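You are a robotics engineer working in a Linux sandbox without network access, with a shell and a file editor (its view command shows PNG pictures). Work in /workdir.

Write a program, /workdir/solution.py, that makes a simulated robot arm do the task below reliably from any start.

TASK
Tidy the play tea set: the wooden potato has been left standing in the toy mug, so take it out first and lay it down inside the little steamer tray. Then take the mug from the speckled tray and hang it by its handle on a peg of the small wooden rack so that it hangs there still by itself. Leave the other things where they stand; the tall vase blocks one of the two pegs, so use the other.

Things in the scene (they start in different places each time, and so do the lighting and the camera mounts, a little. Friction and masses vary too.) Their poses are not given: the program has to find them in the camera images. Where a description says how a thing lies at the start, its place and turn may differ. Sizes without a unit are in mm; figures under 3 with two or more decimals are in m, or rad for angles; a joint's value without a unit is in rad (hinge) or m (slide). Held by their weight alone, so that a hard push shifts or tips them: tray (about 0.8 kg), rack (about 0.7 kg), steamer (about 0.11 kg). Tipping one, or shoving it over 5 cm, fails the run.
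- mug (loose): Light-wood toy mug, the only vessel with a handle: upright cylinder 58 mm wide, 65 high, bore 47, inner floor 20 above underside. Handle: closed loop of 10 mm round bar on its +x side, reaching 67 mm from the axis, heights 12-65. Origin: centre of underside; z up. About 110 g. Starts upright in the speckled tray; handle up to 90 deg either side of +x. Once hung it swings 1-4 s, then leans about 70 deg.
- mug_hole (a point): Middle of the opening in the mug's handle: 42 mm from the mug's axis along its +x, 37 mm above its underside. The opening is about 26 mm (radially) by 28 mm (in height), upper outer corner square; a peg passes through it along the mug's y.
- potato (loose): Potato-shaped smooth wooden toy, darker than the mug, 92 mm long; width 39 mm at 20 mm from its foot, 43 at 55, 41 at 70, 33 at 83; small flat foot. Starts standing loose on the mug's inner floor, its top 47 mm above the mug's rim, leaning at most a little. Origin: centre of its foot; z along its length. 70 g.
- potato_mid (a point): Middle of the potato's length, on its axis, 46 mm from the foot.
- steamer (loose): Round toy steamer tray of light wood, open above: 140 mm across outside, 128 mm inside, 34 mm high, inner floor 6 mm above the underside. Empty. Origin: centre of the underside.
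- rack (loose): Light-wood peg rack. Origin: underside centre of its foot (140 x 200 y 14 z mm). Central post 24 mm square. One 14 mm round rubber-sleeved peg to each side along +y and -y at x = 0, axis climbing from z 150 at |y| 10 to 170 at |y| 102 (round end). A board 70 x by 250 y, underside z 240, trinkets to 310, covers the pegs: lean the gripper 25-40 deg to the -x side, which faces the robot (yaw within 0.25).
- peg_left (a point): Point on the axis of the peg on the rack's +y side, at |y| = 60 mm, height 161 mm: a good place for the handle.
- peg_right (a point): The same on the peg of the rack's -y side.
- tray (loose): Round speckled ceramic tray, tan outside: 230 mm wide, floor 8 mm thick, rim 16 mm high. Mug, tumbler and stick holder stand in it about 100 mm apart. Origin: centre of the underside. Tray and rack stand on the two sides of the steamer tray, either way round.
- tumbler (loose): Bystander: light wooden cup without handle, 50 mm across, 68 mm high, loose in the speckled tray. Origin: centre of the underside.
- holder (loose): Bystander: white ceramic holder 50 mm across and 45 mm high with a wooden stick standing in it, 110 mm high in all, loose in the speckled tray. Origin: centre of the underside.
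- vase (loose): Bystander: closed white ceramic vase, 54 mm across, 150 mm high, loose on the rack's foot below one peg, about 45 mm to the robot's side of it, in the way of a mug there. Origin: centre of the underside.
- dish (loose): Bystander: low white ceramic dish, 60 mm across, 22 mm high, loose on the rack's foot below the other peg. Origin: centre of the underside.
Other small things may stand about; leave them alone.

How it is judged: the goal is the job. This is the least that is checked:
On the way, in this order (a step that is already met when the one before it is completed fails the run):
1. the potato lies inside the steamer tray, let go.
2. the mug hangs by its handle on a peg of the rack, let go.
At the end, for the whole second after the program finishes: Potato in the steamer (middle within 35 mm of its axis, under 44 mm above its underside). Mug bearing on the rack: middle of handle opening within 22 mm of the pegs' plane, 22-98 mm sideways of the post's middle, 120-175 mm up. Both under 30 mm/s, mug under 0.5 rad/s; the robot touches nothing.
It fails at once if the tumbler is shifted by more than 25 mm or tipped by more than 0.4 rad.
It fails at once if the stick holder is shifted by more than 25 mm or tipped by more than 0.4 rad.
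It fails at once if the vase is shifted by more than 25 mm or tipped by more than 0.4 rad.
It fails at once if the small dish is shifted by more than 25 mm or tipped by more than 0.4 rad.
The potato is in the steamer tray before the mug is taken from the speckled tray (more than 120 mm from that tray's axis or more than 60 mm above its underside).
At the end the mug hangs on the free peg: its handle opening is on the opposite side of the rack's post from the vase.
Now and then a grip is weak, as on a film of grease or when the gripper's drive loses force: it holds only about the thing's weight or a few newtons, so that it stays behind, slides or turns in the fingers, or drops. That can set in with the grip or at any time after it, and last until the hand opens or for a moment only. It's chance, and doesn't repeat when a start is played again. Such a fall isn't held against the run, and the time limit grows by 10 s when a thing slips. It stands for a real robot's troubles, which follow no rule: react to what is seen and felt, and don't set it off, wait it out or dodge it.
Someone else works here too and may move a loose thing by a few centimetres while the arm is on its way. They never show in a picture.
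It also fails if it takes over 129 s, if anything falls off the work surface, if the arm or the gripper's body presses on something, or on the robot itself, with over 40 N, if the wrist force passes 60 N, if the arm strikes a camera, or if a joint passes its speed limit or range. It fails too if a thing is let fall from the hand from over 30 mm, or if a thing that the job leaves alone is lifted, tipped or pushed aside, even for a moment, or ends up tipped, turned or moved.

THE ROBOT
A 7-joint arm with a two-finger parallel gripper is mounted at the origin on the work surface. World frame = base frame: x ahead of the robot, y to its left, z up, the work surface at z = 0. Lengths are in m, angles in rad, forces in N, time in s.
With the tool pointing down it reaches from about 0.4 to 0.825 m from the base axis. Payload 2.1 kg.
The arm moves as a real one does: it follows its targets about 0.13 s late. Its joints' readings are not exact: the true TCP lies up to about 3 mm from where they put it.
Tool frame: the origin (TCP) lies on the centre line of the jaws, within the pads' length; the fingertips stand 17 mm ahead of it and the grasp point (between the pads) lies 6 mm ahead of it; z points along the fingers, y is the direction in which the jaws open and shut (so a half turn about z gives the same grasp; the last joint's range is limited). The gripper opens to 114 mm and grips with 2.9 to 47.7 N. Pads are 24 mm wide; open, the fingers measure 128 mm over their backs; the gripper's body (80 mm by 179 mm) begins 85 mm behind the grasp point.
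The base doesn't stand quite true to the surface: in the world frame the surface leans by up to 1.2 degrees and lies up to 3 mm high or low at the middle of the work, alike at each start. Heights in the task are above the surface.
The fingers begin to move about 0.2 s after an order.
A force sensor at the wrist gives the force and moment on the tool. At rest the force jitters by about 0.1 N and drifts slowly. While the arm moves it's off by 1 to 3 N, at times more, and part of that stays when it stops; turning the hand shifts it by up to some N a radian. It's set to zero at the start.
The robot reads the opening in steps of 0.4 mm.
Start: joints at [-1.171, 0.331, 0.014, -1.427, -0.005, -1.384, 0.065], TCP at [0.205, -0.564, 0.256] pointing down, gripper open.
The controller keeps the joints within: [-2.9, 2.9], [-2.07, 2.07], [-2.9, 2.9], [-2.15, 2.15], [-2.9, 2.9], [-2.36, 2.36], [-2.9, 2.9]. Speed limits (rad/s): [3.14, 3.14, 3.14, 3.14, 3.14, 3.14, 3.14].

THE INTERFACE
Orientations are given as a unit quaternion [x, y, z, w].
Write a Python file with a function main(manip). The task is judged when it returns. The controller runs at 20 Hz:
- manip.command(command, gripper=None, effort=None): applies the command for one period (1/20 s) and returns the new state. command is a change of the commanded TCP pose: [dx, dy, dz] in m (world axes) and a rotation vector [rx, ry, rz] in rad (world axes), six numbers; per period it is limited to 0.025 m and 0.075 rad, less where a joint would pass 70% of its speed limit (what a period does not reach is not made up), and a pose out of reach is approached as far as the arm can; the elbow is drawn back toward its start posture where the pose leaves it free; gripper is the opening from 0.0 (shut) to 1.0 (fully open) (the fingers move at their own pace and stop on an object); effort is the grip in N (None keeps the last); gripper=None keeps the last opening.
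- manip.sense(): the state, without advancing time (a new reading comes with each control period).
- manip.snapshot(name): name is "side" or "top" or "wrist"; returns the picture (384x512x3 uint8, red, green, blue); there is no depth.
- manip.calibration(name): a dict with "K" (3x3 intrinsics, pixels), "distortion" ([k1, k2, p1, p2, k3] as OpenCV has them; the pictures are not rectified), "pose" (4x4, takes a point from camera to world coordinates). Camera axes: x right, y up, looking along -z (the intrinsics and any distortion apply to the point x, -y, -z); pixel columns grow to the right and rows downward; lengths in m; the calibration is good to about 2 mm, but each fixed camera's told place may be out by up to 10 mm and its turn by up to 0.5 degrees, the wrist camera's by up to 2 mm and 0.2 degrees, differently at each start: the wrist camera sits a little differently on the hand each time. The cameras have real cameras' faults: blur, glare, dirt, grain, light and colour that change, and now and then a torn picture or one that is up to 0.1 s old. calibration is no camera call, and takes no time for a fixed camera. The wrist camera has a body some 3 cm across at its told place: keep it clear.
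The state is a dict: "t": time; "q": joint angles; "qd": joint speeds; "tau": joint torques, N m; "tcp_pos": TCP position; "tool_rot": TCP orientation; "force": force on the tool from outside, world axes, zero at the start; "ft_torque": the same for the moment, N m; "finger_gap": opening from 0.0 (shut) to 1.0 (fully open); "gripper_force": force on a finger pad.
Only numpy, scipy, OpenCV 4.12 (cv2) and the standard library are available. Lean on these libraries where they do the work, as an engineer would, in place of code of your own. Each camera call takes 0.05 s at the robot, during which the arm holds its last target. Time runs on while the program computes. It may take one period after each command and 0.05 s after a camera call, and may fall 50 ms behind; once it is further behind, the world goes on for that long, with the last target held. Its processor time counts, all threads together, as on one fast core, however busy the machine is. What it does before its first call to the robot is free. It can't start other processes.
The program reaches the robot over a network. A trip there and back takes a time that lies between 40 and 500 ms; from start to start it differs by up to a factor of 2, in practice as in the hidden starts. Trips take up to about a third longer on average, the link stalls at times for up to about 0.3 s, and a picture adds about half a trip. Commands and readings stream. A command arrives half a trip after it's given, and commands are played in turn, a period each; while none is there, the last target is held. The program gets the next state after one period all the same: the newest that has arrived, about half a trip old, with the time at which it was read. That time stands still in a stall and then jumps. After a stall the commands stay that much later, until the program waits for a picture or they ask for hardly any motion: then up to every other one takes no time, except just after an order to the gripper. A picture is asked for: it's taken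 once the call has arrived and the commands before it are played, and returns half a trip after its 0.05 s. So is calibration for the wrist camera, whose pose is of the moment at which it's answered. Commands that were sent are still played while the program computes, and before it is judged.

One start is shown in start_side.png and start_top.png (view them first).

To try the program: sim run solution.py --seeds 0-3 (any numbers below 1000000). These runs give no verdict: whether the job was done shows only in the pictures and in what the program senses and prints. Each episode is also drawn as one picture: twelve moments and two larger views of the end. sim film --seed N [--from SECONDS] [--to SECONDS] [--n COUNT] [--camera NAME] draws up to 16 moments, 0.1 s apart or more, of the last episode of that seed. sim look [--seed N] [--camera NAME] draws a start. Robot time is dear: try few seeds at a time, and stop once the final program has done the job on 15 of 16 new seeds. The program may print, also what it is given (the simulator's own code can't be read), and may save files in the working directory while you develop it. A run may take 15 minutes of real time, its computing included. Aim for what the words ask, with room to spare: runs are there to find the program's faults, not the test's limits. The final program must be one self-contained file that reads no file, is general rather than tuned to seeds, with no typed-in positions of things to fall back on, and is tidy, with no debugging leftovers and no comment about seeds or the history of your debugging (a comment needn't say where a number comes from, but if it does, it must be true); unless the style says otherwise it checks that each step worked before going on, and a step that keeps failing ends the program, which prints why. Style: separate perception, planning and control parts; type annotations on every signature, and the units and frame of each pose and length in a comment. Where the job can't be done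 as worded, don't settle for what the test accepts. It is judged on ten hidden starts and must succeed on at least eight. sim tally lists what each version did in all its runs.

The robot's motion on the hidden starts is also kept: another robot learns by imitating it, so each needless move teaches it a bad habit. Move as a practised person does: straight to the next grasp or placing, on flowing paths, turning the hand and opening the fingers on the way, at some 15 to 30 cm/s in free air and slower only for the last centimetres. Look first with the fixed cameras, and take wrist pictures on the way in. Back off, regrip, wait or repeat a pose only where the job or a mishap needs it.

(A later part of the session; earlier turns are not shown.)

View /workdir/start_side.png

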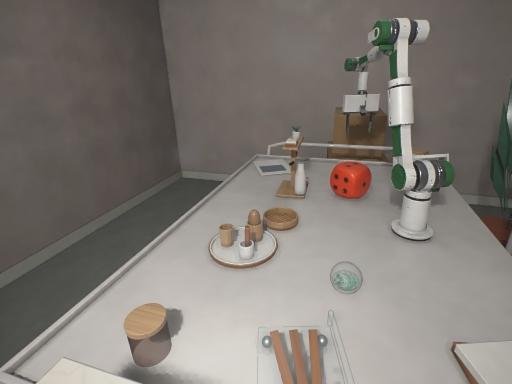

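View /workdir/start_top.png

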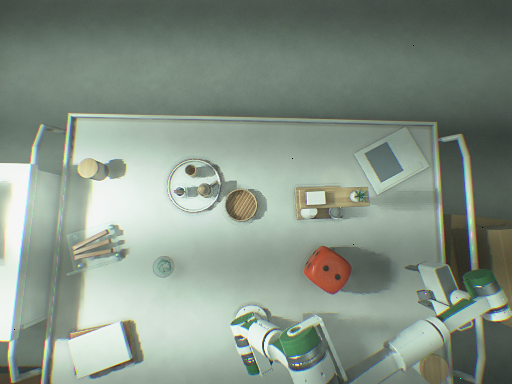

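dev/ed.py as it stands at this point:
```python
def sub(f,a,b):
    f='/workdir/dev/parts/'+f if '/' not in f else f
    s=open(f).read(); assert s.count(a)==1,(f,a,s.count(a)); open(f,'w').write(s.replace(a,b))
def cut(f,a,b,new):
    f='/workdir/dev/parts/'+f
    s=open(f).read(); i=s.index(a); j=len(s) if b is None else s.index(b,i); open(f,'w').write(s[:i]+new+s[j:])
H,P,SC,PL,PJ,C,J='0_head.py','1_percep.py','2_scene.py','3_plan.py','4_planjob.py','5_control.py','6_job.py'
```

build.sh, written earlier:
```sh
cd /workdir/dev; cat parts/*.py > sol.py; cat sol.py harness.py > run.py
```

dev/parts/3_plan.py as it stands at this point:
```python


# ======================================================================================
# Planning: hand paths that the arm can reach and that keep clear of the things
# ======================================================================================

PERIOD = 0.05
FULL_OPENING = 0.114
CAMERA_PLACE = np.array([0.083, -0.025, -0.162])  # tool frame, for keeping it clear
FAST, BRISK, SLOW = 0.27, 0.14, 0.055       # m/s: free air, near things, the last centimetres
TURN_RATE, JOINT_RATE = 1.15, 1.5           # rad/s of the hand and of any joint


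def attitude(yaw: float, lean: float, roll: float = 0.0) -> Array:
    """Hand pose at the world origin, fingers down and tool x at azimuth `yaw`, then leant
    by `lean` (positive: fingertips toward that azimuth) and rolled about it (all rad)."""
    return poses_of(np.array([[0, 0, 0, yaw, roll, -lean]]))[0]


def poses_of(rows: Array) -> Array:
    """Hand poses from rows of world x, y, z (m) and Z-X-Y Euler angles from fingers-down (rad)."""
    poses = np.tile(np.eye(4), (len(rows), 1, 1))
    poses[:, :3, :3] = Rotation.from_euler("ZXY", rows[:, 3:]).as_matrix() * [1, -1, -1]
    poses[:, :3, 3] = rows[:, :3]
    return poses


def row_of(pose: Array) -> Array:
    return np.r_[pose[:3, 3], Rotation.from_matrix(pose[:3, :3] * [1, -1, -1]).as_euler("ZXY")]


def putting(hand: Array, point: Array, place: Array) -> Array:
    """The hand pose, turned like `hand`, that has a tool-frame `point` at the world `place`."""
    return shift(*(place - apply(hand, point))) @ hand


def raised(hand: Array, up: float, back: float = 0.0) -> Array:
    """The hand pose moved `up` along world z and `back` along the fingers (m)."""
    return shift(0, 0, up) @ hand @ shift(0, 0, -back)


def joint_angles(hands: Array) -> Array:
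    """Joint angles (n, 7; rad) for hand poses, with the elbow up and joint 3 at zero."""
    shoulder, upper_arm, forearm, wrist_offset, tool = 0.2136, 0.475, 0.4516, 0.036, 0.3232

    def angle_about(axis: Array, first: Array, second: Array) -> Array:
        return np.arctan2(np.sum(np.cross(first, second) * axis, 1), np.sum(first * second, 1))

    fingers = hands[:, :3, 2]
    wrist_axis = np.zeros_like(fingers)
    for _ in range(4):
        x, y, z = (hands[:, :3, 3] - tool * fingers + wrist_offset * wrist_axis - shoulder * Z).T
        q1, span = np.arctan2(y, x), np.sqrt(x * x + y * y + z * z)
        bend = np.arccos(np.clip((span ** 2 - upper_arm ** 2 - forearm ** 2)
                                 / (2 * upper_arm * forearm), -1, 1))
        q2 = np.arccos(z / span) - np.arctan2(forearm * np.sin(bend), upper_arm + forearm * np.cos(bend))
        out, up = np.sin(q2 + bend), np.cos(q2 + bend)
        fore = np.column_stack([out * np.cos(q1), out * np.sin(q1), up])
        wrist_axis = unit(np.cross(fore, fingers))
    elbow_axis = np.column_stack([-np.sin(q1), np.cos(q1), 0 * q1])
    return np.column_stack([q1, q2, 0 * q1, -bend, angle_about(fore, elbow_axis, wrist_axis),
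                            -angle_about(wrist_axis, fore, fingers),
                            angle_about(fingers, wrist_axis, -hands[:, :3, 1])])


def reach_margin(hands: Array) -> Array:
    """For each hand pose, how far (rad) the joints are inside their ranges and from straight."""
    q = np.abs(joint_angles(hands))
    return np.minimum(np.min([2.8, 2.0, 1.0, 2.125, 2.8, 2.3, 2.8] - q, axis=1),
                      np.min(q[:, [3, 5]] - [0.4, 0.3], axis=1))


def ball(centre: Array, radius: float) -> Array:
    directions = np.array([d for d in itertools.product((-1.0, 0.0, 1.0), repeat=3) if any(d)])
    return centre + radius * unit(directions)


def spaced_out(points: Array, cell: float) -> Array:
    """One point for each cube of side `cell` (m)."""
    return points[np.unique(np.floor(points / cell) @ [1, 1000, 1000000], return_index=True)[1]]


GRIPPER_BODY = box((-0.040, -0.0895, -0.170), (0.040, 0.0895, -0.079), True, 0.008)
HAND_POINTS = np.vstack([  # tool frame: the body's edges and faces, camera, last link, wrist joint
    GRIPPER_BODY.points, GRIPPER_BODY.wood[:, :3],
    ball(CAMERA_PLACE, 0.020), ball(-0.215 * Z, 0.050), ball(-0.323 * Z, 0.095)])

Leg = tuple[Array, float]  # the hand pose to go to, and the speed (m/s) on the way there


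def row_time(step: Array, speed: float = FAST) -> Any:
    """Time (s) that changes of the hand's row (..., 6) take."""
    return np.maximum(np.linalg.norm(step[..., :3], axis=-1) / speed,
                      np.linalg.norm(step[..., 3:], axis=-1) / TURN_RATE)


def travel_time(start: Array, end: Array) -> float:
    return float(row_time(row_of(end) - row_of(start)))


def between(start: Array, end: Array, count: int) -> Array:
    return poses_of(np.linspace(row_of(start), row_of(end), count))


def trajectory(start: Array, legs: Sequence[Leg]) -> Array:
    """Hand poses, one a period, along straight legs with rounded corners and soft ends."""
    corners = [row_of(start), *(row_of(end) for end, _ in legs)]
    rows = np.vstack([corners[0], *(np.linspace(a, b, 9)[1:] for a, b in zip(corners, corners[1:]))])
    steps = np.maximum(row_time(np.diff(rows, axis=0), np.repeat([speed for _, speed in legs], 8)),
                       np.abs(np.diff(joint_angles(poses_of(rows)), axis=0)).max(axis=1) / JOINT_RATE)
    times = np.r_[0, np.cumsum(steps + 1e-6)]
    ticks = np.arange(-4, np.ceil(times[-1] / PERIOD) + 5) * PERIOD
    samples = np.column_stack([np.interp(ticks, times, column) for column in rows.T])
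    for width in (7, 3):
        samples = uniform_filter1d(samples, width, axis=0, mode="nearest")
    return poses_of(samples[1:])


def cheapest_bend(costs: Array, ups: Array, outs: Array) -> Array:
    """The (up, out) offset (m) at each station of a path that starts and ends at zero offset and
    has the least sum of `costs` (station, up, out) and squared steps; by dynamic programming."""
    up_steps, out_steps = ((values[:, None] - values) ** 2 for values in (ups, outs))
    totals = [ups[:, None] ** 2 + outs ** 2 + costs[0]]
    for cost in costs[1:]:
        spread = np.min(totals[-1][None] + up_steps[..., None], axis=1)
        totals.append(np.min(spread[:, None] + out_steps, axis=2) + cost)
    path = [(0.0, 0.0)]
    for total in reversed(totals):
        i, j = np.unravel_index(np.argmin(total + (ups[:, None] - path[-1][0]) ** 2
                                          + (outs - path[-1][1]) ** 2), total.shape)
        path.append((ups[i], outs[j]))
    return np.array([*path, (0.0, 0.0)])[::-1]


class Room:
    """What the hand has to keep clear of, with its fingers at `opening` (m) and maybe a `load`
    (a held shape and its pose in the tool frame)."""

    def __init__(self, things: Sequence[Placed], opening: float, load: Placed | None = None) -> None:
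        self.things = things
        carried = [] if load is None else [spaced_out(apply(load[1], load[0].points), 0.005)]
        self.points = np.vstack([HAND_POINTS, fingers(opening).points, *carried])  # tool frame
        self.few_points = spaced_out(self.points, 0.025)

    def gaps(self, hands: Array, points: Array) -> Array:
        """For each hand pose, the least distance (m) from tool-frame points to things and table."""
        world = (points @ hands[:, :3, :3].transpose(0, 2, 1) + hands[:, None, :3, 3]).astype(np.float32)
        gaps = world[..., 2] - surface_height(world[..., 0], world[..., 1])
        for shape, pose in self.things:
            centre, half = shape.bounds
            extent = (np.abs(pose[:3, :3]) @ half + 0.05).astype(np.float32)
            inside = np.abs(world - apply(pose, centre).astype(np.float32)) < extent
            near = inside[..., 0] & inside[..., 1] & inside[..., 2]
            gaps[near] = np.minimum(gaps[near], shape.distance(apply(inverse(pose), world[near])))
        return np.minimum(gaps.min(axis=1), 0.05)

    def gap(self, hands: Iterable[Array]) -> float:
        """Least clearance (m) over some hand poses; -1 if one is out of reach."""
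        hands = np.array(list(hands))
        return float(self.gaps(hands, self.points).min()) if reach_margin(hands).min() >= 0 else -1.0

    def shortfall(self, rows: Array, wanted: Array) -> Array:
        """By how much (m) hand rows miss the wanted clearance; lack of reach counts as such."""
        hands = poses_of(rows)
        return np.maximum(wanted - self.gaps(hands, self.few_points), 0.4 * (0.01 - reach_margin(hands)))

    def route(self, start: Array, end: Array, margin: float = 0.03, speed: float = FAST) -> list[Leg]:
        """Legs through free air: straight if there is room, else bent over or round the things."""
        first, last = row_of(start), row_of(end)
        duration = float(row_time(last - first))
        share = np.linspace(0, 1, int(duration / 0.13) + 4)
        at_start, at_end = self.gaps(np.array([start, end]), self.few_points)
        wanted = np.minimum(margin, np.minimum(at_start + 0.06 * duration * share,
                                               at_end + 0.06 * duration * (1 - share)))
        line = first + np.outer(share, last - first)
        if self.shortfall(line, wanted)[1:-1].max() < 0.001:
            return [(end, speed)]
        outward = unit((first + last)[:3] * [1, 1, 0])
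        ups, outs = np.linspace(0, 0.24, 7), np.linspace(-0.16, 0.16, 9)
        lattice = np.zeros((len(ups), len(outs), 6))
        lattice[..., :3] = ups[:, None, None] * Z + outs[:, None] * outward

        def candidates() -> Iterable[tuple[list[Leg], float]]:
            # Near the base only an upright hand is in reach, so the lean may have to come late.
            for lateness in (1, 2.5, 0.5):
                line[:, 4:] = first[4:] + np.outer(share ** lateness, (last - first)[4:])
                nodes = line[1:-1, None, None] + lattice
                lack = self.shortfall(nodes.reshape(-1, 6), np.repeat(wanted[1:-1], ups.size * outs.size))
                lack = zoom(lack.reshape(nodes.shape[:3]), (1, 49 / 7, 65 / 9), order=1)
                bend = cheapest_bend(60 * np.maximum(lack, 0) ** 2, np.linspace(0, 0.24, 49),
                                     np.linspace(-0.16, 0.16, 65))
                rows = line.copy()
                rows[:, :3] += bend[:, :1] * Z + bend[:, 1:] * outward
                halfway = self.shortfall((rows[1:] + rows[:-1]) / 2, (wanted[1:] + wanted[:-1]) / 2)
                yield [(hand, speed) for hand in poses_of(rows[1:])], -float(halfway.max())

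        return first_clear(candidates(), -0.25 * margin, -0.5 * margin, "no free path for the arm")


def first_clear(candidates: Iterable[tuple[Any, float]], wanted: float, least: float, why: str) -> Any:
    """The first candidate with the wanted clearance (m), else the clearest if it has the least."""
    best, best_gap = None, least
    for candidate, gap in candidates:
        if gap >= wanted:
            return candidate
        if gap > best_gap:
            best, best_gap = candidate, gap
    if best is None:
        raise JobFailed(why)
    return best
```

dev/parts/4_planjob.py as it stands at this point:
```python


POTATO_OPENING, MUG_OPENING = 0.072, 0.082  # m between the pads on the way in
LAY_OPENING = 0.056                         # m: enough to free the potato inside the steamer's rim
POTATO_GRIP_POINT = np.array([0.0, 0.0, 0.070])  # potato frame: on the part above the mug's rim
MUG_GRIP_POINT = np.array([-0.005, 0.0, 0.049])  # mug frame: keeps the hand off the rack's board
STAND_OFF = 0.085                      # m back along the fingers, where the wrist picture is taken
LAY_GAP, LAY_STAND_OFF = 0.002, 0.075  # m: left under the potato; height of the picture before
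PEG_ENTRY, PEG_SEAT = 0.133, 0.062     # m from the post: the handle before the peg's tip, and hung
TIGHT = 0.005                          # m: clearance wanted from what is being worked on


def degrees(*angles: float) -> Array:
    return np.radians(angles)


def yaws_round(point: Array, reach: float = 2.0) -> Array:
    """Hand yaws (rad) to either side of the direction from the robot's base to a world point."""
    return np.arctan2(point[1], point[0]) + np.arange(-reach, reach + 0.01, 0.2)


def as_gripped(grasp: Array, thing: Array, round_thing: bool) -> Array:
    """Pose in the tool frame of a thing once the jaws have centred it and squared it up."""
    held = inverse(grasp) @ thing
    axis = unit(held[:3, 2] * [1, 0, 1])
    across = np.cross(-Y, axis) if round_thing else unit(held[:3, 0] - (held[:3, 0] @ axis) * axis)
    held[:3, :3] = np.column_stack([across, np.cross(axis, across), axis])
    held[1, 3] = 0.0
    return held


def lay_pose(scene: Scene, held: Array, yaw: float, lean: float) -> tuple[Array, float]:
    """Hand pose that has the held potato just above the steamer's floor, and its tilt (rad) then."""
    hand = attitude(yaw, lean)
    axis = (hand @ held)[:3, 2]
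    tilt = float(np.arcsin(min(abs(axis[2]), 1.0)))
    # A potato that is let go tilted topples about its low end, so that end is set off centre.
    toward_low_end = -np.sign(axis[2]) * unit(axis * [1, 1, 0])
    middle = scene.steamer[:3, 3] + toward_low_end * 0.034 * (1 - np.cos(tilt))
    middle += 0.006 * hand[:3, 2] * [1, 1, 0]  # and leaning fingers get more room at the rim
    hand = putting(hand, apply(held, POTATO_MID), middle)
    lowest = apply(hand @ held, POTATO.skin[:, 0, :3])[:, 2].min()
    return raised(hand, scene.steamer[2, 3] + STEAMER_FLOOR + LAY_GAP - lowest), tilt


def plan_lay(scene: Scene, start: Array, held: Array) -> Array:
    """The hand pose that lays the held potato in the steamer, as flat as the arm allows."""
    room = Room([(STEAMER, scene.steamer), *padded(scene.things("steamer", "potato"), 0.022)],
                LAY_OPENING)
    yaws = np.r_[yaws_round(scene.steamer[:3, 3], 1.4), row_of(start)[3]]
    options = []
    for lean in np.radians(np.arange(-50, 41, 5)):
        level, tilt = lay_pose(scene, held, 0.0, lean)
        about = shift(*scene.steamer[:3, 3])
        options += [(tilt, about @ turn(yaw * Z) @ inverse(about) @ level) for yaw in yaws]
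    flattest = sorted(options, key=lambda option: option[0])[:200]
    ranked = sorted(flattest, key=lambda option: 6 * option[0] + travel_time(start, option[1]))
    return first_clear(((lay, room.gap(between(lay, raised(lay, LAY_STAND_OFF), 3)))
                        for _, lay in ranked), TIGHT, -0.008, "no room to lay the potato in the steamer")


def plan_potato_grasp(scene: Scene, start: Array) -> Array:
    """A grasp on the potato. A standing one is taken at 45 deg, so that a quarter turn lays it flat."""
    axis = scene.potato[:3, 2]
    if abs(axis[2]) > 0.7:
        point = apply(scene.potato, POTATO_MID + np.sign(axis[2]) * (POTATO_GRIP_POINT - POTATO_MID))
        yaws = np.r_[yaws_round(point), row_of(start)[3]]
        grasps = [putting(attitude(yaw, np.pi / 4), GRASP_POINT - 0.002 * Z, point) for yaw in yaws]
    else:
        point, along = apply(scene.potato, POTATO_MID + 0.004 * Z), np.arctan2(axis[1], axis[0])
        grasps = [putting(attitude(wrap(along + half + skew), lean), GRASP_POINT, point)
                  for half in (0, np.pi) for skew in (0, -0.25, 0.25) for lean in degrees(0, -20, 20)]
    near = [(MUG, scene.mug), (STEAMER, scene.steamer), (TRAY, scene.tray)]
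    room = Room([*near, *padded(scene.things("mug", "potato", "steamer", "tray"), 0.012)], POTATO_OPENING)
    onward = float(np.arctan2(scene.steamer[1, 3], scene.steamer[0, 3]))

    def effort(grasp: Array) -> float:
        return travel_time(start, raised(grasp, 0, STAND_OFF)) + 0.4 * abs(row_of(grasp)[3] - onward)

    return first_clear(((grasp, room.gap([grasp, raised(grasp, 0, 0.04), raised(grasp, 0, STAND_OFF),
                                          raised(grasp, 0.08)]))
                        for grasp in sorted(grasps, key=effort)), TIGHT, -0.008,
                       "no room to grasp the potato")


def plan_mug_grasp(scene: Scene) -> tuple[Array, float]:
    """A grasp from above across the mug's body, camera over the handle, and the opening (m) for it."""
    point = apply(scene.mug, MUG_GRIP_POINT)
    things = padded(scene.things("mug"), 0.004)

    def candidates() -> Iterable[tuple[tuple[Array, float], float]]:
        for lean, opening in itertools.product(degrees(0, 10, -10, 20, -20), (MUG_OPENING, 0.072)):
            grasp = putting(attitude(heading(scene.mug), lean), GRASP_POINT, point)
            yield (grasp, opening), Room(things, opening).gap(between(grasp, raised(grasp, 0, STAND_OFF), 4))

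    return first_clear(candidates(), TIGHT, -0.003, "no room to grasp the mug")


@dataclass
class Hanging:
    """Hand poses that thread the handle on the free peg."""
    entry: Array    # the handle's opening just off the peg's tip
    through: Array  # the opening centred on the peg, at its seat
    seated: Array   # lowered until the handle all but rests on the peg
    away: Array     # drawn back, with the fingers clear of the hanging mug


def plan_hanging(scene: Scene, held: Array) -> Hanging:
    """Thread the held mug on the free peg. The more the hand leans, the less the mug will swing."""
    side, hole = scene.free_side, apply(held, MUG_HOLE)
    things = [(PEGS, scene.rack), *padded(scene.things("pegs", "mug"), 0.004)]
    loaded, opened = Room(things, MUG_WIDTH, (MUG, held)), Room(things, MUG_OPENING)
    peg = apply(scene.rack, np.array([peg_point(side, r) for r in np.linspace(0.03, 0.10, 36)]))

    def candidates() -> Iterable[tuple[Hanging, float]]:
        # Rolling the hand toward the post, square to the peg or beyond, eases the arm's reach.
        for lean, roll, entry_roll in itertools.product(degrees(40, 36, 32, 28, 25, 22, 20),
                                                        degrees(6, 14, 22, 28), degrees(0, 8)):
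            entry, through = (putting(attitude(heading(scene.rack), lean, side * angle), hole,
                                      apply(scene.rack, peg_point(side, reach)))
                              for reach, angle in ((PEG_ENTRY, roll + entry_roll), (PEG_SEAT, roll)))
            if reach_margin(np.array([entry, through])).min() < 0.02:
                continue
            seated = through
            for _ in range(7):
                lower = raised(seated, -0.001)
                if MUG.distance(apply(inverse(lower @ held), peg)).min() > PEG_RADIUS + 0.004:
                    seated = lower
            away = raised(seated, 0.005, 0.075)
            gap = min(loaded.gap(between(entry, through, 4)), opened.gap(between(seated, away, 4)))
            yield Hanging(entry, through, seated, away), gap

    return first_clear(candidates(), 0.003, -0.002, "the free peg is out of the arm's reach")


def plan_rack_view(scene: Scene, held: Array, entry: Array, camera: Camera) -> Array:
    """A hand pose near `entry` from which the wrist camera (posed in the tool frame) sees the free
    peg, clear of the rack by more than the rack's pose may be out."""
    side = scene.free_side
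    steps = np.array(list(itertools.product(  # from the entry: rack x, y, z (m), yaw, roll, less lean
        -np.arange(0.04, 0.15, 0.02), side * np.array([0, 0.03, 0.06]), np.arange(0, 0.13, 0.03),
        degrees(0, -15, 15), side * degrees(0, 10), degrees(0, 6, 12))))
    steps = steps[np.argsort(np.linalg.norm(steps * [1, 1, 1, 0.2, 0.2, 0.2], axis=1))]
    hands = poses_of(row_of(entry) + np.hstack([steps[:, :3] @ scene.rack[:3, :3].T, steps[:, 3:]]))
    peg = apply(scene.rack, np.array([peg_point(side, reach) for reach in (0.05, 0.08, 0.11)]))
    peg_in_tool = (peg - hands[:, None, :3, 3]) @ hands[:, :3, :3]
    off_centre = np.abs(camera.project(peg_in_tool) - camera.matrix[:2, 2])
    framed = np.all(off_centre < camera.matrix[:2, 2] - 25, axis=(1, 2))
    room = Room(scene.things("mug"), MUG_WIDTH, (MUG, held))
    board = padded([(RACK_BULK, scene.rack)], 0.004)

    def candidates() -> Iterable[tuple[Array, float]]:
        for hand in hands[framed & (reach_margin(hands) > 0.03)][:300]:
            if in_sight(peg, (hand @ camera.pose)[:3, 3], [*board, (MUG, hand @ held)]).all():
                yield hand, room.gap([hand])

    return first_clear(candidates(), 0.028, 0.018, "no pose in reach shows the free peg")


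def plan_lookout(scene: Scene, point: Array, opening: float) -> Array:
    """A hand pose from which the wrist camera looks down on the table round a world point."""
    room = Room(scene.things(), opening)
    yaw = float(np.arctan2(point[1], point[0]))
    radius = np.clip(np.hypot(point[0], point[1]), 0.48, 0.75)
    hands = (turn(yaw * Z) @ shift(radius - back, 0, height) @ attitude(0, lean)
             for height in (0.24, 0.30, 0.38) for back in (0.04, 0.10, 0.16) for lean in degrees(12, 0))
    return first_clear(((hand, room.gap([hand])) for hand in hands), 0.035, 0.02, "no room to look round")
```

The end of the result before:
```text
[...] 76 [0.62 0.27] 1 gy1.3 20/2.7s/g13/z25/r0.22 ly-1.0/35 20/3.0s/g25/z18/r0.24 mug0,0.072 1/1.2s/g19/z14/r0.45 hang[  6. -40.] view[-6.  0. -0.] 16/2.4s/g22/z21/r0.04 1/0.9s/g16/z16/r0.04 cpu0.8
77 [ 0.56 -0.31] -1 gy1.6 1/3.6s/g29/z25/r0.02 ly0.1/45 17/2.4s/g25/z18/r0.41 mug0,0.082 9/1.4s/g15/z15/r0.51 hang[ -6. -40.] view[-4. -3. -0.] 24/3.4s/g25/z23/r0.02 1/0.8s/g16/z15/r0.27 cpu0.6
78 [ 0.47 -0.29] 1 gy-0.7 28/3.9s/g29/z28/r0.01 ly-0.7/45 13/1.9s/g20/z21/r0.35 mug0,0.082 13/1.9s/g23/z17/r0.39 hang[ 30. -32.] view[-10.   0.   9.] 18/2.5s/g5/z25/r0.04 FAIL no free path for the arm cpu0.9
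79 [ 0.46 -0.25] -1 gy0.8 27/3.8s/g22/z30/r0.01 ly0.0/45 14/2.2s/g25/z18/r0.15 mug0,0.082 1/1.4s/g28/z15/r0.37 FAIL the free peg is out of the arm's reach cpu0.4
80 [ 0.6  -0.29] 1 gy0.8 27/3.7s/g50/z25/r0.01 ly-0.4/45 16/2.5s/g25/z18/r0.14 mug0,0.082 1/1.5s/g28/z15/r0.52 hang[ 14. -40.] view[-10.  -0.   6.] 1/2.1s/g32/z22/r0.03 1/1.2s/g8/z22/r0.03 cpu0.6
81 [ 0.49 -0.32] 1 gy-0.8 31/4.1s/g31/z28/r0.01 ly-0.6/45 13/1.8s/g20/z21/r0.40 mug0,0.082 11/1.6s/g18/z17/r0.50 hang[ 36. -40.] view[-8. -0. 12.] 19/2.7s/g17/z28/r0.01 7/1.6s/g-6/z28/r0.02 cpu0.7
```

```bash
cd /workdir/dev; python3 - <<'E'
from ed import *
sub(PL,'2.125','2.135')
cut(PL,'    def shortfall(','def first_clear','''    def route(self, start: Array, end: Array, margin: float = 0.03, speed: float = FAST) -> list[Leg]:
        """Legs through free air that keep about `margin` (m) clear, or what the ends allow:
        straight if there is room, else bent over or round the things."""
        first, last = row_of(start), row_of(end)
        at_ends = self.gaps(np.array([start, end]), self.points)

        def lack(rows: Array, gaps: Array, extra: float) -> Array:
            from_ends = [gap + 0.05 * row_time(rows - row) for gap, row in zip(at_ends, (first, last))]
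            return np.minimum(margin, np.minimum(*from_ends)) + extra - gaps

        def judged(legs: list[Leg]) -> tuple[list[Leg], float]:
            hands = trajectory(start, legs)[::2]
            if reach_margin(hands).min() < min(0.0, reach_margin(start[None])[0] - 0.005):
                return legs, -1.0
            return legs, -float(lack(rows_of(hands), self.gaps(hands, self.points), 0.0).max())

        def candidates() -> Iterable[tuple[list[Leg], float]]:
            yield judged([(end, speed)])
            share = np.linspace(0, 1, int(row_time(last - first) / 0.13) + 5)
            outward = unit((first + last)[:3] * [1, 1, 0])
            ups, outs = np.linspace(0, 0.24, 49), np.linspace(-0.16, 0.16, 65)
            lattice = np.zeros((7, 9, 6))
            lattice[..., :3] = ups[::8, None, None] * Z + outs[::8, None] * outward
            # Near the base only an upright hand is in reach, so the lean may have to come late.
            for lateness in (1, 2.5, 0.5):
                line = first + np.outer(share, last - first)
                line[:, 4:] = first[4:] + np.outer(share ** lateness, (last - first)[4:])
                nodes = (line[1:-1, None, None] + lattice).reshape(-1, 6)
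                hands = poses_of(nodes)
                gaps, overreach = self.gaps(hands, self.few_points), 0.4 * (0.02 - reach_margin(hands))
                for extra in (0.0, 0.008, 0.016):  # rounding the corners uses up some clearance
                    coarse = np.maximum(lack(nodes, gaps, extra), overreach).reshape(-1, 7, 9)
                    costs = 60 * np.maximum(zoom(coarse, (1, 49 / 7, 65 / 9), order=1), 0) ** 2
                    bend = cheapest_bend(costs, ups, outs)
                    rows = line + np.hstack([bend[:, :1] * Z + bend[:, 1:] * outward, 0 * line[:, 3:]])
                    yield judged([(hand, speed) for hand in poses_of(rows[1:])])

        return first_clear(candidates(), -0.2 * margin, -0.5 * margin, "no free path for the arm")


''')
cut(PL,'def row_of','def putting','''def rows_of(poses: Array) -> Array:
    return np.hstack([poses[:, :3, 3], Rotation.from_matrix(poses[:, :3, :3] * [1, -1, -1]).as_euler("ZXY")])


def row_of(pose: Array) -> Array:
    return rows_of(pose[None])[0]


''')
sub(PL,"corners = [row_of(start), *(row_of(end) for end, _ in legs)]","corners = rows_of(np.array([start, *(end for end, _ in legs)]))")
sub(PJ,'''        # Rolling the hand toward the post, square to the peg or beyond, eases the arm's reach.
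        for lean, roll, entry_roll in itertools.product(degrees(40, 36, 32, 28, 25, 22, 20),
                                                        degrees(6, 14, 22, 28), degrees(0, 8)):
''','''        for lean, roll, entry_roll in options:
''')
sub(PJ,'''
    def candidates() -> Iterable[tuple[Hanging''','''    # Rolling the hand toward the post, or away from it, eases the arm's reach near its base.
    options = sorted(itertools.product(degrees(40, 36, 32, 28, 25, 22, 20), degrees(8, 0, 15, 22, 28, -7, -14),
                                       degrees(0, 8)),
                     key=lambda o: -o[0] + 3 * (o[1] + o[2] / 2 - 0.14) ** 2 + 0.3 * o[2])

    def candidates() -> Iterable[tuple[Hanging''')
sub(PJ,".min() < 0.02:",".min() < 0.01:")
cut(PJ,'    steps = np.array(list(itertools','    return first_clear(candidates(), 0.028','''    steps = np.array(np.meshgrid(  # from the entry: rack x, y, z (m); yaw, roll, less lean (rad)
        -np.arange(0.04, 0.15, 0.02), side * np.array([0, 0.03, 0.06]), np.arange(0, 0.13, 0.03),
        degrees(0, -15, 15, -30, 30), degrees(0, -12, 12), degrees(-6, 0, 6, 12))).reshape(6, -1).T
    steps = steps[np.argsort(np.linalg.norm(steps * [1, 1, 1, 0.2, 0.2, 0.2], axis=1))]
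    hands = poses_of(row_of(entry) + np.hstack([steps[:, :3] @ scene.rack[:3, :3].T, steps[:, 3:]]))
    peg = apply(scene.rack, np.array([peg_point(side, reach) for reach in (0.065, 0.11)]))
    off_centre = np.abs(camera.project((peg - hands[:, None, :3, 3]) @ hands[:, :3, :3]) - camera.matrix[:2, 2])
    hands = hands[np.all(off_centre < camera.matrix[:2, 2] - 25, axis=(1, 2))]
    hands = hands[reach_margin(hands) > 0.02]
    sight_lines = np.linspace(peg, (hands @ camera.pose)[:, None, :3, 3], 24, axis=2)[:, :, 4:]
    hands = hands[RACK_BULK.distance(apply(inverse(scene.rack), sight_lines), 0.01).min(axis=(1, 2)) > 0.005]
    room = Room(scene.things("mug"), MUG_WIDTH, (MUG, held))

    def candidates() -> Iterable[tuple[Array, float]]:
        for hand in hands[:100]:
            if in_sight(peg, (hand @ camera.pose)[:3, 3], [(MUG, hand @ held)]).all():
                yield hand, room.gap([hand])

''')
sub(PJ,"np.linspace(peg, (hands","np.linspace(peg[None], (hands")
E
sh build.sh; cd ..; sed -i "s/o+=\[f'view{\(.*\)}'\]/o+=[f'view{\1}{np.degrees(S.row_of(v)-S.row_of(h.entry))[3:].round()}']/" dev/t_plan.py; export OPENBLAS_NUM_THREADS=1; for k in 0 1 2 3; do python3 dev/t_plan.py $k 4 > /tmp/p$k & done; wait; cat /tmp/p? | sort -n | uniq | sed 's/gy.*mug[-0-9]*,[^ ]* [^ ]*//'; cat /tmp/p? | grep -o 'g-\?[0-9]\+/' | sort | uniq -c | sort -k2.2n | head
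```

```text
[((array([0.    , 0.    , 0.0741], dtype=float32), array([0.0847, 0.0741, 0.0741], dtype=float32)), array([ 0.2303, -0.2997, -0.005 ]))]
2 [0.62 0.28] 1  hang[  8. -40.] view[-4. -0.  0.][  0. -12.   0.] 18/2.9s/g24/z25/r0.07 1/0.7s/g16/z16/r0.37 cpu0.7
3 [ 0.57 -0.29] -1  hang[ -8. -40.] view[-4. -3.  0.][0. 0. 0.] 25/3.7s/g28/z26/r0.02 1/0.8s/g16/z15/r0.31 cpu0.9
4 [0.59 0.18] -1  hang[ -8. -25.] view[-8.  0.  3.][-15. -12.  -6.] 16/2.5s/g17/z22/r0.02 1/1.1s/g13/z20/r0.01 cpu0.5
5 [ 0.51 -0.33] 1  hang[ 15. -32.] view[-8. -0.  6.][15.  0.  0.] 1/2.1s/g28/z22/r0.03 1/1.2s/g7/z22/r0.02 cpu0.7
6 [0.61 0.3 ] -1  hang[-15. -36.] view[-4.  0.  0.][-15.   0.   0.] 11/1.7s/g27/z17/r0.09 1/0.7s/g18/z16/r0.04 cpu0.6
7 [ 0.55 -0.24] 1  hang[  8. -28.] view[-8.  0.  6.][15.  0.  0.] 15/2.1s/g28/z23/r0.02 1/1.2s/g8/z23/r0.02 cpu0.9
8 [0.56 0.22] -1  hang[ -8. -25.] view[-8. -6.  9.][15. 12. -6.] 12/1.7s/g21/z26/r0.04 7/1.5s/g9/z26/r0.01 cpu0.7
9 [ 0.53 -0.27] -1  hang[ -8. -40.] view[-4. -3. -0.][0. 0. 0.] 24/4.0s/g24/z30/r0.04 1/0.8s/g16/z15/r0.29 cpu0.9
10 [0.61 0.19] -1  hang[ -8. -28.] view[-6. -0. -0.][-15. -12.  -0.] 13/1.8s/g17/z18/r0.06 1/0.9s/g17/z17/r0.03 cpu0.3
11 [0.59 0.26] 1  hang[  8. -40.] view[-4.  3.  3.][0. 0. 0.] 21/3.0s/g21/z20/r0.08 1/0.9s/g16/z19/r0.30 cpu1.1
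12 [ 0.63 -0.19] 1  hang[  8. -36.] view[-4.  3.  0.][-15.  -0.   6.] 1/1.6s/g30/z16/r0.02 1/1.0s/g16/z16/r0.01 cpu0.4
13 [ 0.63 -0.19] 1  hang[  8. -36.] view[-6.  3.  3.][-0.  0.  6.] 1/1.4s/g35/z19/r0.03 1/1.0s/g16/z19/r0.02 cpu0.6
14 [ 0.53 -0.17] -1  hang[ -8. -40.] view[-4. -3. -0.][-0.  0. -0.] 22/3.8s/g32/z33/r0.03 1/0.8s/g16/z15/r0.13 cpu0.6
15 [0.57 0.31] 1  hang[  8. -40.] view[-4.  3.  3.][-0.  0. -0.] 21/3.5s/g19/z30/r0.04 1/0.9s/g16/z19/r0.37 cpu1.2
16 [ 0.56 -0.32] 1  hang[ 15. -40.] view[-6.  3.  6.][-0.  0.  6.] 1/1.8s/g17/z22/r0.02 1/1.1s/g14/z22/r0.01 cpu0.5
17 [0.58 0.22] -1  hang[ -8. -25.] view[-10.  -0.   3.][-30.   0.   0.] 13/1.9s/g29/z21/r0.03 1/1.2s/g13/z20/r0.02 cpu0.7
18 [ 0.56 -0.24] 1  hang[ 15. -32.] view[-8. -0.  6.][ 15. -12.   6.] 11/1.7s/g25/z22/r0.03 1/1.2s/g11/z22/r0.02 cpu0.7
19 [ 0.48 -0.31] -1  hang[ -8. -36.] view[-4. -3.  0.][0. 0. 0.] 22/3.4s/g12/z29/r0.03 1/0.8s/g16/z16/r0.08 cpu0.8
20 [ 0.56 -0.19] 1  hang[  8. -28.] view[-6. -0.  3.][ 30. -12.   6.] 14/2.0s/g27/z22/r0.03 1/0.9s/g16/z20/r0.01 cpu0.6
21 [0.57 0.31] 1  hang[  8. -40.] view[-4.  3.  3.][0. 0. 0.] 21/3.6s/g18/z28/r0.05 1/0.9s/g16/z19/r0.36 cpu1.5
22 [ 0.64 -0.08] -1  hang[ -8. -40.] view[-4. -3.  0.][0. 0. 0.] 21/3.1s/g9/z24/r0.02 1/0.8s/g16/z15/r0.03 cpu0.8
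23 [0.56 0.29] 1  hang[  8. -40.] view[-4.  3.  3.][0. 0. 0.] 21/2.9s/g13/z20/r0.06 1/0.9s/g16/z19/r0.29 cpu1.4
24 [ 0.58 -0.27] 1  hang[ 15. -40.] view[-6. -0.  3.][ 15. -12.   6.] 15/2.6s/g21/z19/r0.02 1/0.9s/g18/z19/r0.01 cpu0.7
25 [0.57 0.29] 1  hang[  8. -40.] view[-4.  0.  0.][  0. -12.   0.] 22/3.2s/g3/z27/r0.03 1/0.7s/g16/z16/r0.20 cpu0.6
26 [0.65 0.15] 1  hang[  8. -36.] view[-4.  3.  3.][0. 0. 0.] 18/2.4s/g24/z20/r0.08 1/0.9s/g16/z20/r0.04 cpu0.8
27 [ 0.51 -0.31] 1  hang[  8. -28.] view[-8.  0.  6.][15. -0.  0.] 19/2.8s/g26/z24/r0.04 1/1.2s/g9/z23/r0.01 cpu1.0
28 [0.54 0.33] 1  hang[  8. -40.] view[-4.  3.  3.][0. 0. 0.] 21/3.2s/g19/z21/r0.05 1/0.9s/g16/z19/r0.36 cpu1.1
29 [0.67 0.14] 1  hang[  8. -40.] view[-4. -0. -0.][ -0. -12.   0.] 18/2.7s/g26/z21/r0.05 1/0.7s/g16/z16/r0.14 cpu0.6
30 [0.54 0.32] -1  hang[ -8. -28.] view[-6. -0. -0.][-15. -12.   0.] 18/2.6s/g14/z20/r0.03 1/0.9s/g17/z17/r0.02 cpu0.4
31 [ 0.62 -0.24] -1  hang[ -8. -40.] view[-4. -3. -0.][0. 0. 0.] 19/2.9s/g26/z23/r0.05 1/0.8s/g16/z15/r0.17 cpu0.7
32 [ 0.53 -0.22] 1  hang[ 15. -28.] view[-10.   3.   9.][ 15. -12.   6.] 14/1.9s/g27/z26/r0.03 1/1.4s/g15/z26/r0.01 cpu0.6
33 [ 0.53 -0.3 ] -1  hang[ -8. -40.] view[-4. -3.  0.][0. 0. 0.] 20/2.9s/g18/z23/r0.06 1/0.8s/g16/z15/r0.17 cpu0.6
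34 [0.59 0.33] 1  hang[  8. -40.] view[-4. -0.  0.][  0. -12.  -0.] 19/2.9s/g25/z21/r0.02 1/0.7s/g16/z16/r0.25 cpu0.4
35 [ 0.58 -0.31] 1  hang[  8. -40.] view[-4.  3.  3.][0. 0. 6.] 15/2.3s/g14/z19/r0.04 1/0.9s/g16/z19/r0.06 cpu0.7
36 [0.64 0.24] 1  hang[  8. -40.] view[-4.  3.  3.][0. 0. 0.] 19/2.9s/g24/z21/r0.03 1/0.9s/g16/z19/r0.21 cpu0.9
37 [ 0.46 -0.24] -1  hang[ -8. -36.] view[-4. -3. -0.][0. 0. 0.] 24/4.0s/g23/z33/r0.03 1/0.8s/g17/z16/r0.09 cpu0.9
38 [0.66 0.1 ] -1  hang[ -8. -32.] view[-4. -3.  0.][ 0. 12.  0.] 8/1.1s/g24/z16/r0.09 1/0.9s/g17/z16/r0.09 cpu0.5
39 [ 0.54 -0.15] -1  hang[ -8. -25.] view[-4. -6. -0.][-0.  0. -6.] 24/3.6s/g25/z29/r0.03 1/1.0s/g13/z17/r0.03 cpu0.8
40 [ 0.5  -0.29] -1  hang[ -8. -36.] view[-4. -3. -0.][0. 0. 0.] 23/3.6s/g3/z29/r0.02 1/0.8s/g17/z16/r0.08 cpu0.9
41 [0.53 0.31] -1  hang[ -8. -25.] view[-12.   0.   6.][-30.   0.   0.] 14/2.2s/g32/z23/r0.03 1/1.4s/g13/z23/r0.02 cpu0.6
42 [0.56 0.26] 1  hang[  8. -36.] view[-4. -0. -0.][ -0. -12.  -0.] 18/2.9s/g27/z27/r0.02 1/0.7s/g16/z17/r0.08 cpu0.5
43 [0.69 0.15] 1  hang[  8. -36.] view[-4.  0. -0.][ -0. -12.  -0.] 21/3.2s/g11/z18/r0.03 1/0.8s/g16/z16/r0.02 cpu1.1
44 [0.53 0.32] 1  hang[  8. -36.] view[-4.  0.  0.][  0. -12.   0.] 21/3.0s/g-8/z25/r0.02 1/0.7s/g16/z17/r0.08 cpu0.6
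45 [0.56 0.2 ] 1  hang[  8. -28.] view[-4.  3. -0.][ -0. -12.   0.] FAIL no free path for the arm cpu1.2
46 [0.61 0.32] 1  hang[  8. -40.] view[-4.  3.  3.][0. 0. 0.] 22/3.1s/g21/z26/r0.04 1/0.9s/g16/z19/r0.22 cpu0.9
47 [0.62 0.23] 1  hang[  8. -40.] view[-4. -0. -0.][ -0. -12.   0.] 25/4.0s/g6/z28/r0.07 1/0.7s/g16/z15/r0.29 cpu1.3
48 [0.5  0.34] 1  hang[  8. -40.] view[-4.  3.  3.][-0. -0.  0.] 28/4.2s/g8/z32/r0.04 1/0.9s/g16/z19/r0.10 cpu0.7
49 [0.53 0.23] 1  hang[  8. -28.] view[-6.  0.  0.][-0.  0. -0.] 23/3.5s/g27/z27/r0.02 1/0.9s/g17/z17/r0.03 cpu0.7
50 [0.65 0.22] -1  hang[ -8. -36.] view[-4. -3.  3.][0. 0. 0.] 1/1.4s/g30/z19/r0.02 1/0.9s/g17/z19/r0.02 cpu0.3
51 [ 0.68 -0.15] 1  hang[  8. -36.] view[-4.  3.  3.][0. 0. 0.] 8/1.1s/g16/z19/r0.07 1/0.9s/g16/z19/r0.02 cpu0.6
52 [ 0.6 -0.3] -1  hang[ -8. -40.] view[-4. -3.  0.][0. 0. 0.] 21/2.9s/g27/z20/r0.03 1/0.8s/g16/z15/r0.05 cpu0.7
53 [ 0.55 -0.28] -1  hang[ -8. -40.] view[-4. -3.  0.][0. 0. 0.] 21/3.1s/g19/z23/r0.07 1/0.8s/g16/z15/r0.38 cpu0.7
54 [ 0.49 -0.23] -1  hang[ -8. -36.] view[-4. -3. -0.][0. 0. 0.] 23/3.6s/g-8/z30/r0.03 1/0.8s/g17/z16/r0.10 cpu0.9
55 [ 0.47 -0.29] -1  hang[ -8. -36.] view[-4. -3. -0.][-0.  0.  0.] 21/3.4s/g19/z28/r0.03 1/0.8s/g16/z16/r0.09 cpu0.7
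56 [0.61 0.19] -1  hang[ -8. -28.] view[-4. -3.  0.][15. 12. -6.] 14/2.1s/g11/z20/r0.03 1/1.3s/g15/z16/r0.03 cpu0.9
57 [0.53 0.17] -1  FAIL the free peg is out of the arm's reach cpu0.3
58 [ 0.7  -0.14] -1  hang[ -8. -36.] view[-4. -3.  0.][0. 0. 0.] 15/2.0s/g24/z16/r0.03 1/0.8s/g16/z16/r0.02 cpu0.7
59 [ 0.53 -0.28] -1  hang[ -8. -40.] view[-4. -3. -0.][-0.  0. -0.] 22/3.4s/g17/z29/r0.04 1/0.8s/g16/z15/r0.17 cpu0.8
60 [ 0.6 -0.3] -1  hang[ -8. -40.] view[-4. -3.  0.][0. 0. 0.] 27/3.7s/g24/z21/r0.02 1/0.8s/g16/z15/r0.48 cpu0.7
61 [ 0.6  -0.23] 1  hang[ 15. -40.] view[-6.  0.  3.][ 15. -12.   6.] 16/2.6s/g30/z21/r0.03 1/0.9s/g18/z19/r0.02 cpu0.8
62 [ 0.66 -0.2 ] -1  hang[ -8. -40.] view[-4. -3. -0.][0. 0. 0.] 23/3.3s/g12/z18/r0.05 1/0.8s/g16/z15/r0.02 cpu0.9
63 [ 0.55 -0.26] -1  hang[ -8. -40.] view[-4. -3. -0.][0. 0. 0.] 22/3.5s/g31/z29/r0.05 1/0.8s/g16/z15/r0.19 cpu0.7
64 [ 0.61 -0.16] 1  hang[ 15. -36.] view[-8.  0.  6.][15. -0.  6.] 1/1.1s/g12/z22/r0.07 6/1.2s/g8/z22/r0.02 cpu0.9
65 [ 0.61 -0.32] -1  hang[ -8. -40.] view[-4. -3.  0.][ 0.  0. -0.] 27/3.7s/g24/z23/r0.02 1/0.8s/g16/z15/r0.18 cpu0.8
66 [ 0.54 -0.29] 1  hang[ 15. -36.] view[-8.  0.  6.][15.  0.  0.] 18/2.7s/g28/z22/r0.02 1/1.2s/g6/z22/r0.01 cpu0.9
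67 [ 0.56 -0.25] 1  hang[ 15. -32.] view[-8. -0.  6.][15.  0.  0.] 15/2.1s/g29/z22/r0.03 6/1.2s/g6/z22/r0.03 cpu0.8
68 [0.69 0.15] 1  hang[  8. -36.] view[-4.  3.  3.][-0.  0.  0.] 19/2.9s/g16/z21/r0.04 1/0.9s/g16/z19/r0.07 cpu1.0
69 [0.69 0.16] 1  hang[  8. -36.] view[-4. -0.  0.][  0. -12.   0.] FAIL no free path for the arm cpu1.1
70 [0.5  0.29] 1  hang[  8. -25.] view[-4.  3.  0.][ -0. -12.  -6.] 22/3.2s/g25/z27/r0.04 1/0.8s/g13/z18/r0.12 cpu0.4
71 [0.6  0.33] -1  hang[ -8. -36.] view[-4. -3. -0.][ -0. -12.   6.] 1/1.3s/g30/z16/r0.03 1/0.8s/g17/z16/r0.01 cpu0.5
72 [ 0.55 -0.27] 1  hang[ 15. -32.] view[-8.  0.  6.][15.  0.  0.] 1/1.6s/g0/z22/r0.04 1/1.2s/g6/z22/r0.03 cpu0.8
73 [ 0.49 -0.32] -1  hang[ -8. -40.] view[-4. -3.  0.][ 0.  0. -0.] 21/3.3s/g16/z28/r0.06 1/0.8s/g16/z15/r0.40 cpu0.8
74 [ 0.51 -0.32] -1  hang[ -8. -40.] view[-4. -3. -0.][0. 0. 0.] 24/3.7s/g21/z26/r0.08 1/0.8s/g16/z15/r0.31 cpu1.3
75 [0.64 0.27] -1  hang[ -8. -36.] view[-4. -3. -0.][  0. -12.   6.] 1/2.1s/g23/z16/r0.01 1/0.8s/g17/z16/r0.03 cpu0.4
76 [0.62 0.27] 1  hang[  8. -40.] view[-4.  3.  3.][-0.  0.  0.] 18/2.6s/g22/z19/r0.10 1/0.9s/g16/z19/r0.12 cpu0.8
77 [ 0.56 -0.31] -1  hang[ -8. -40.] view[-4. -3. -0.][0. 0. 0.] 25/3.4s/g24/z24/r0.03 1/0.8s/g16/z15/r0.24 cpu0.7
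78 [ 0.47 -0.29] 1  hang[ 15. -28.] view[-8. -0.  6.][15.  0. -6.] FAIL no free path for the arm cpu1.1
79 [ 0.46 -0.25] -1  hang[ -1. -28.] view[-4. -3.  0.][-0. 12. -6.] 24/3.5s/g14/z25/r0.03 1/0.8s/g15/z16/r0.08 cpu0.8
80 [ 0.6  -0.29] 1  hang[  8. -40.] view[-4.  3.  3.][0. 0. 6.] 1/1.9s/g30/z19/r0.03 1/0.9s/g16/z19/r0.03 cpu0.5
81 [ 0.49 -0.32] 1  hang[ 15. -32.] view[-8.  0.  6.][15.  0.  0.] 19/2.9s/g19/z23/r0.04 6/1.2s/g10/z22/r0.03 cpu0.9
      1 g0/
      1 g10/
      1 g2/
      1 g38/
      1 g40/
      1 g42/
      1 g45/
      1 g47/
      1 g7/
      2 g-8/
```

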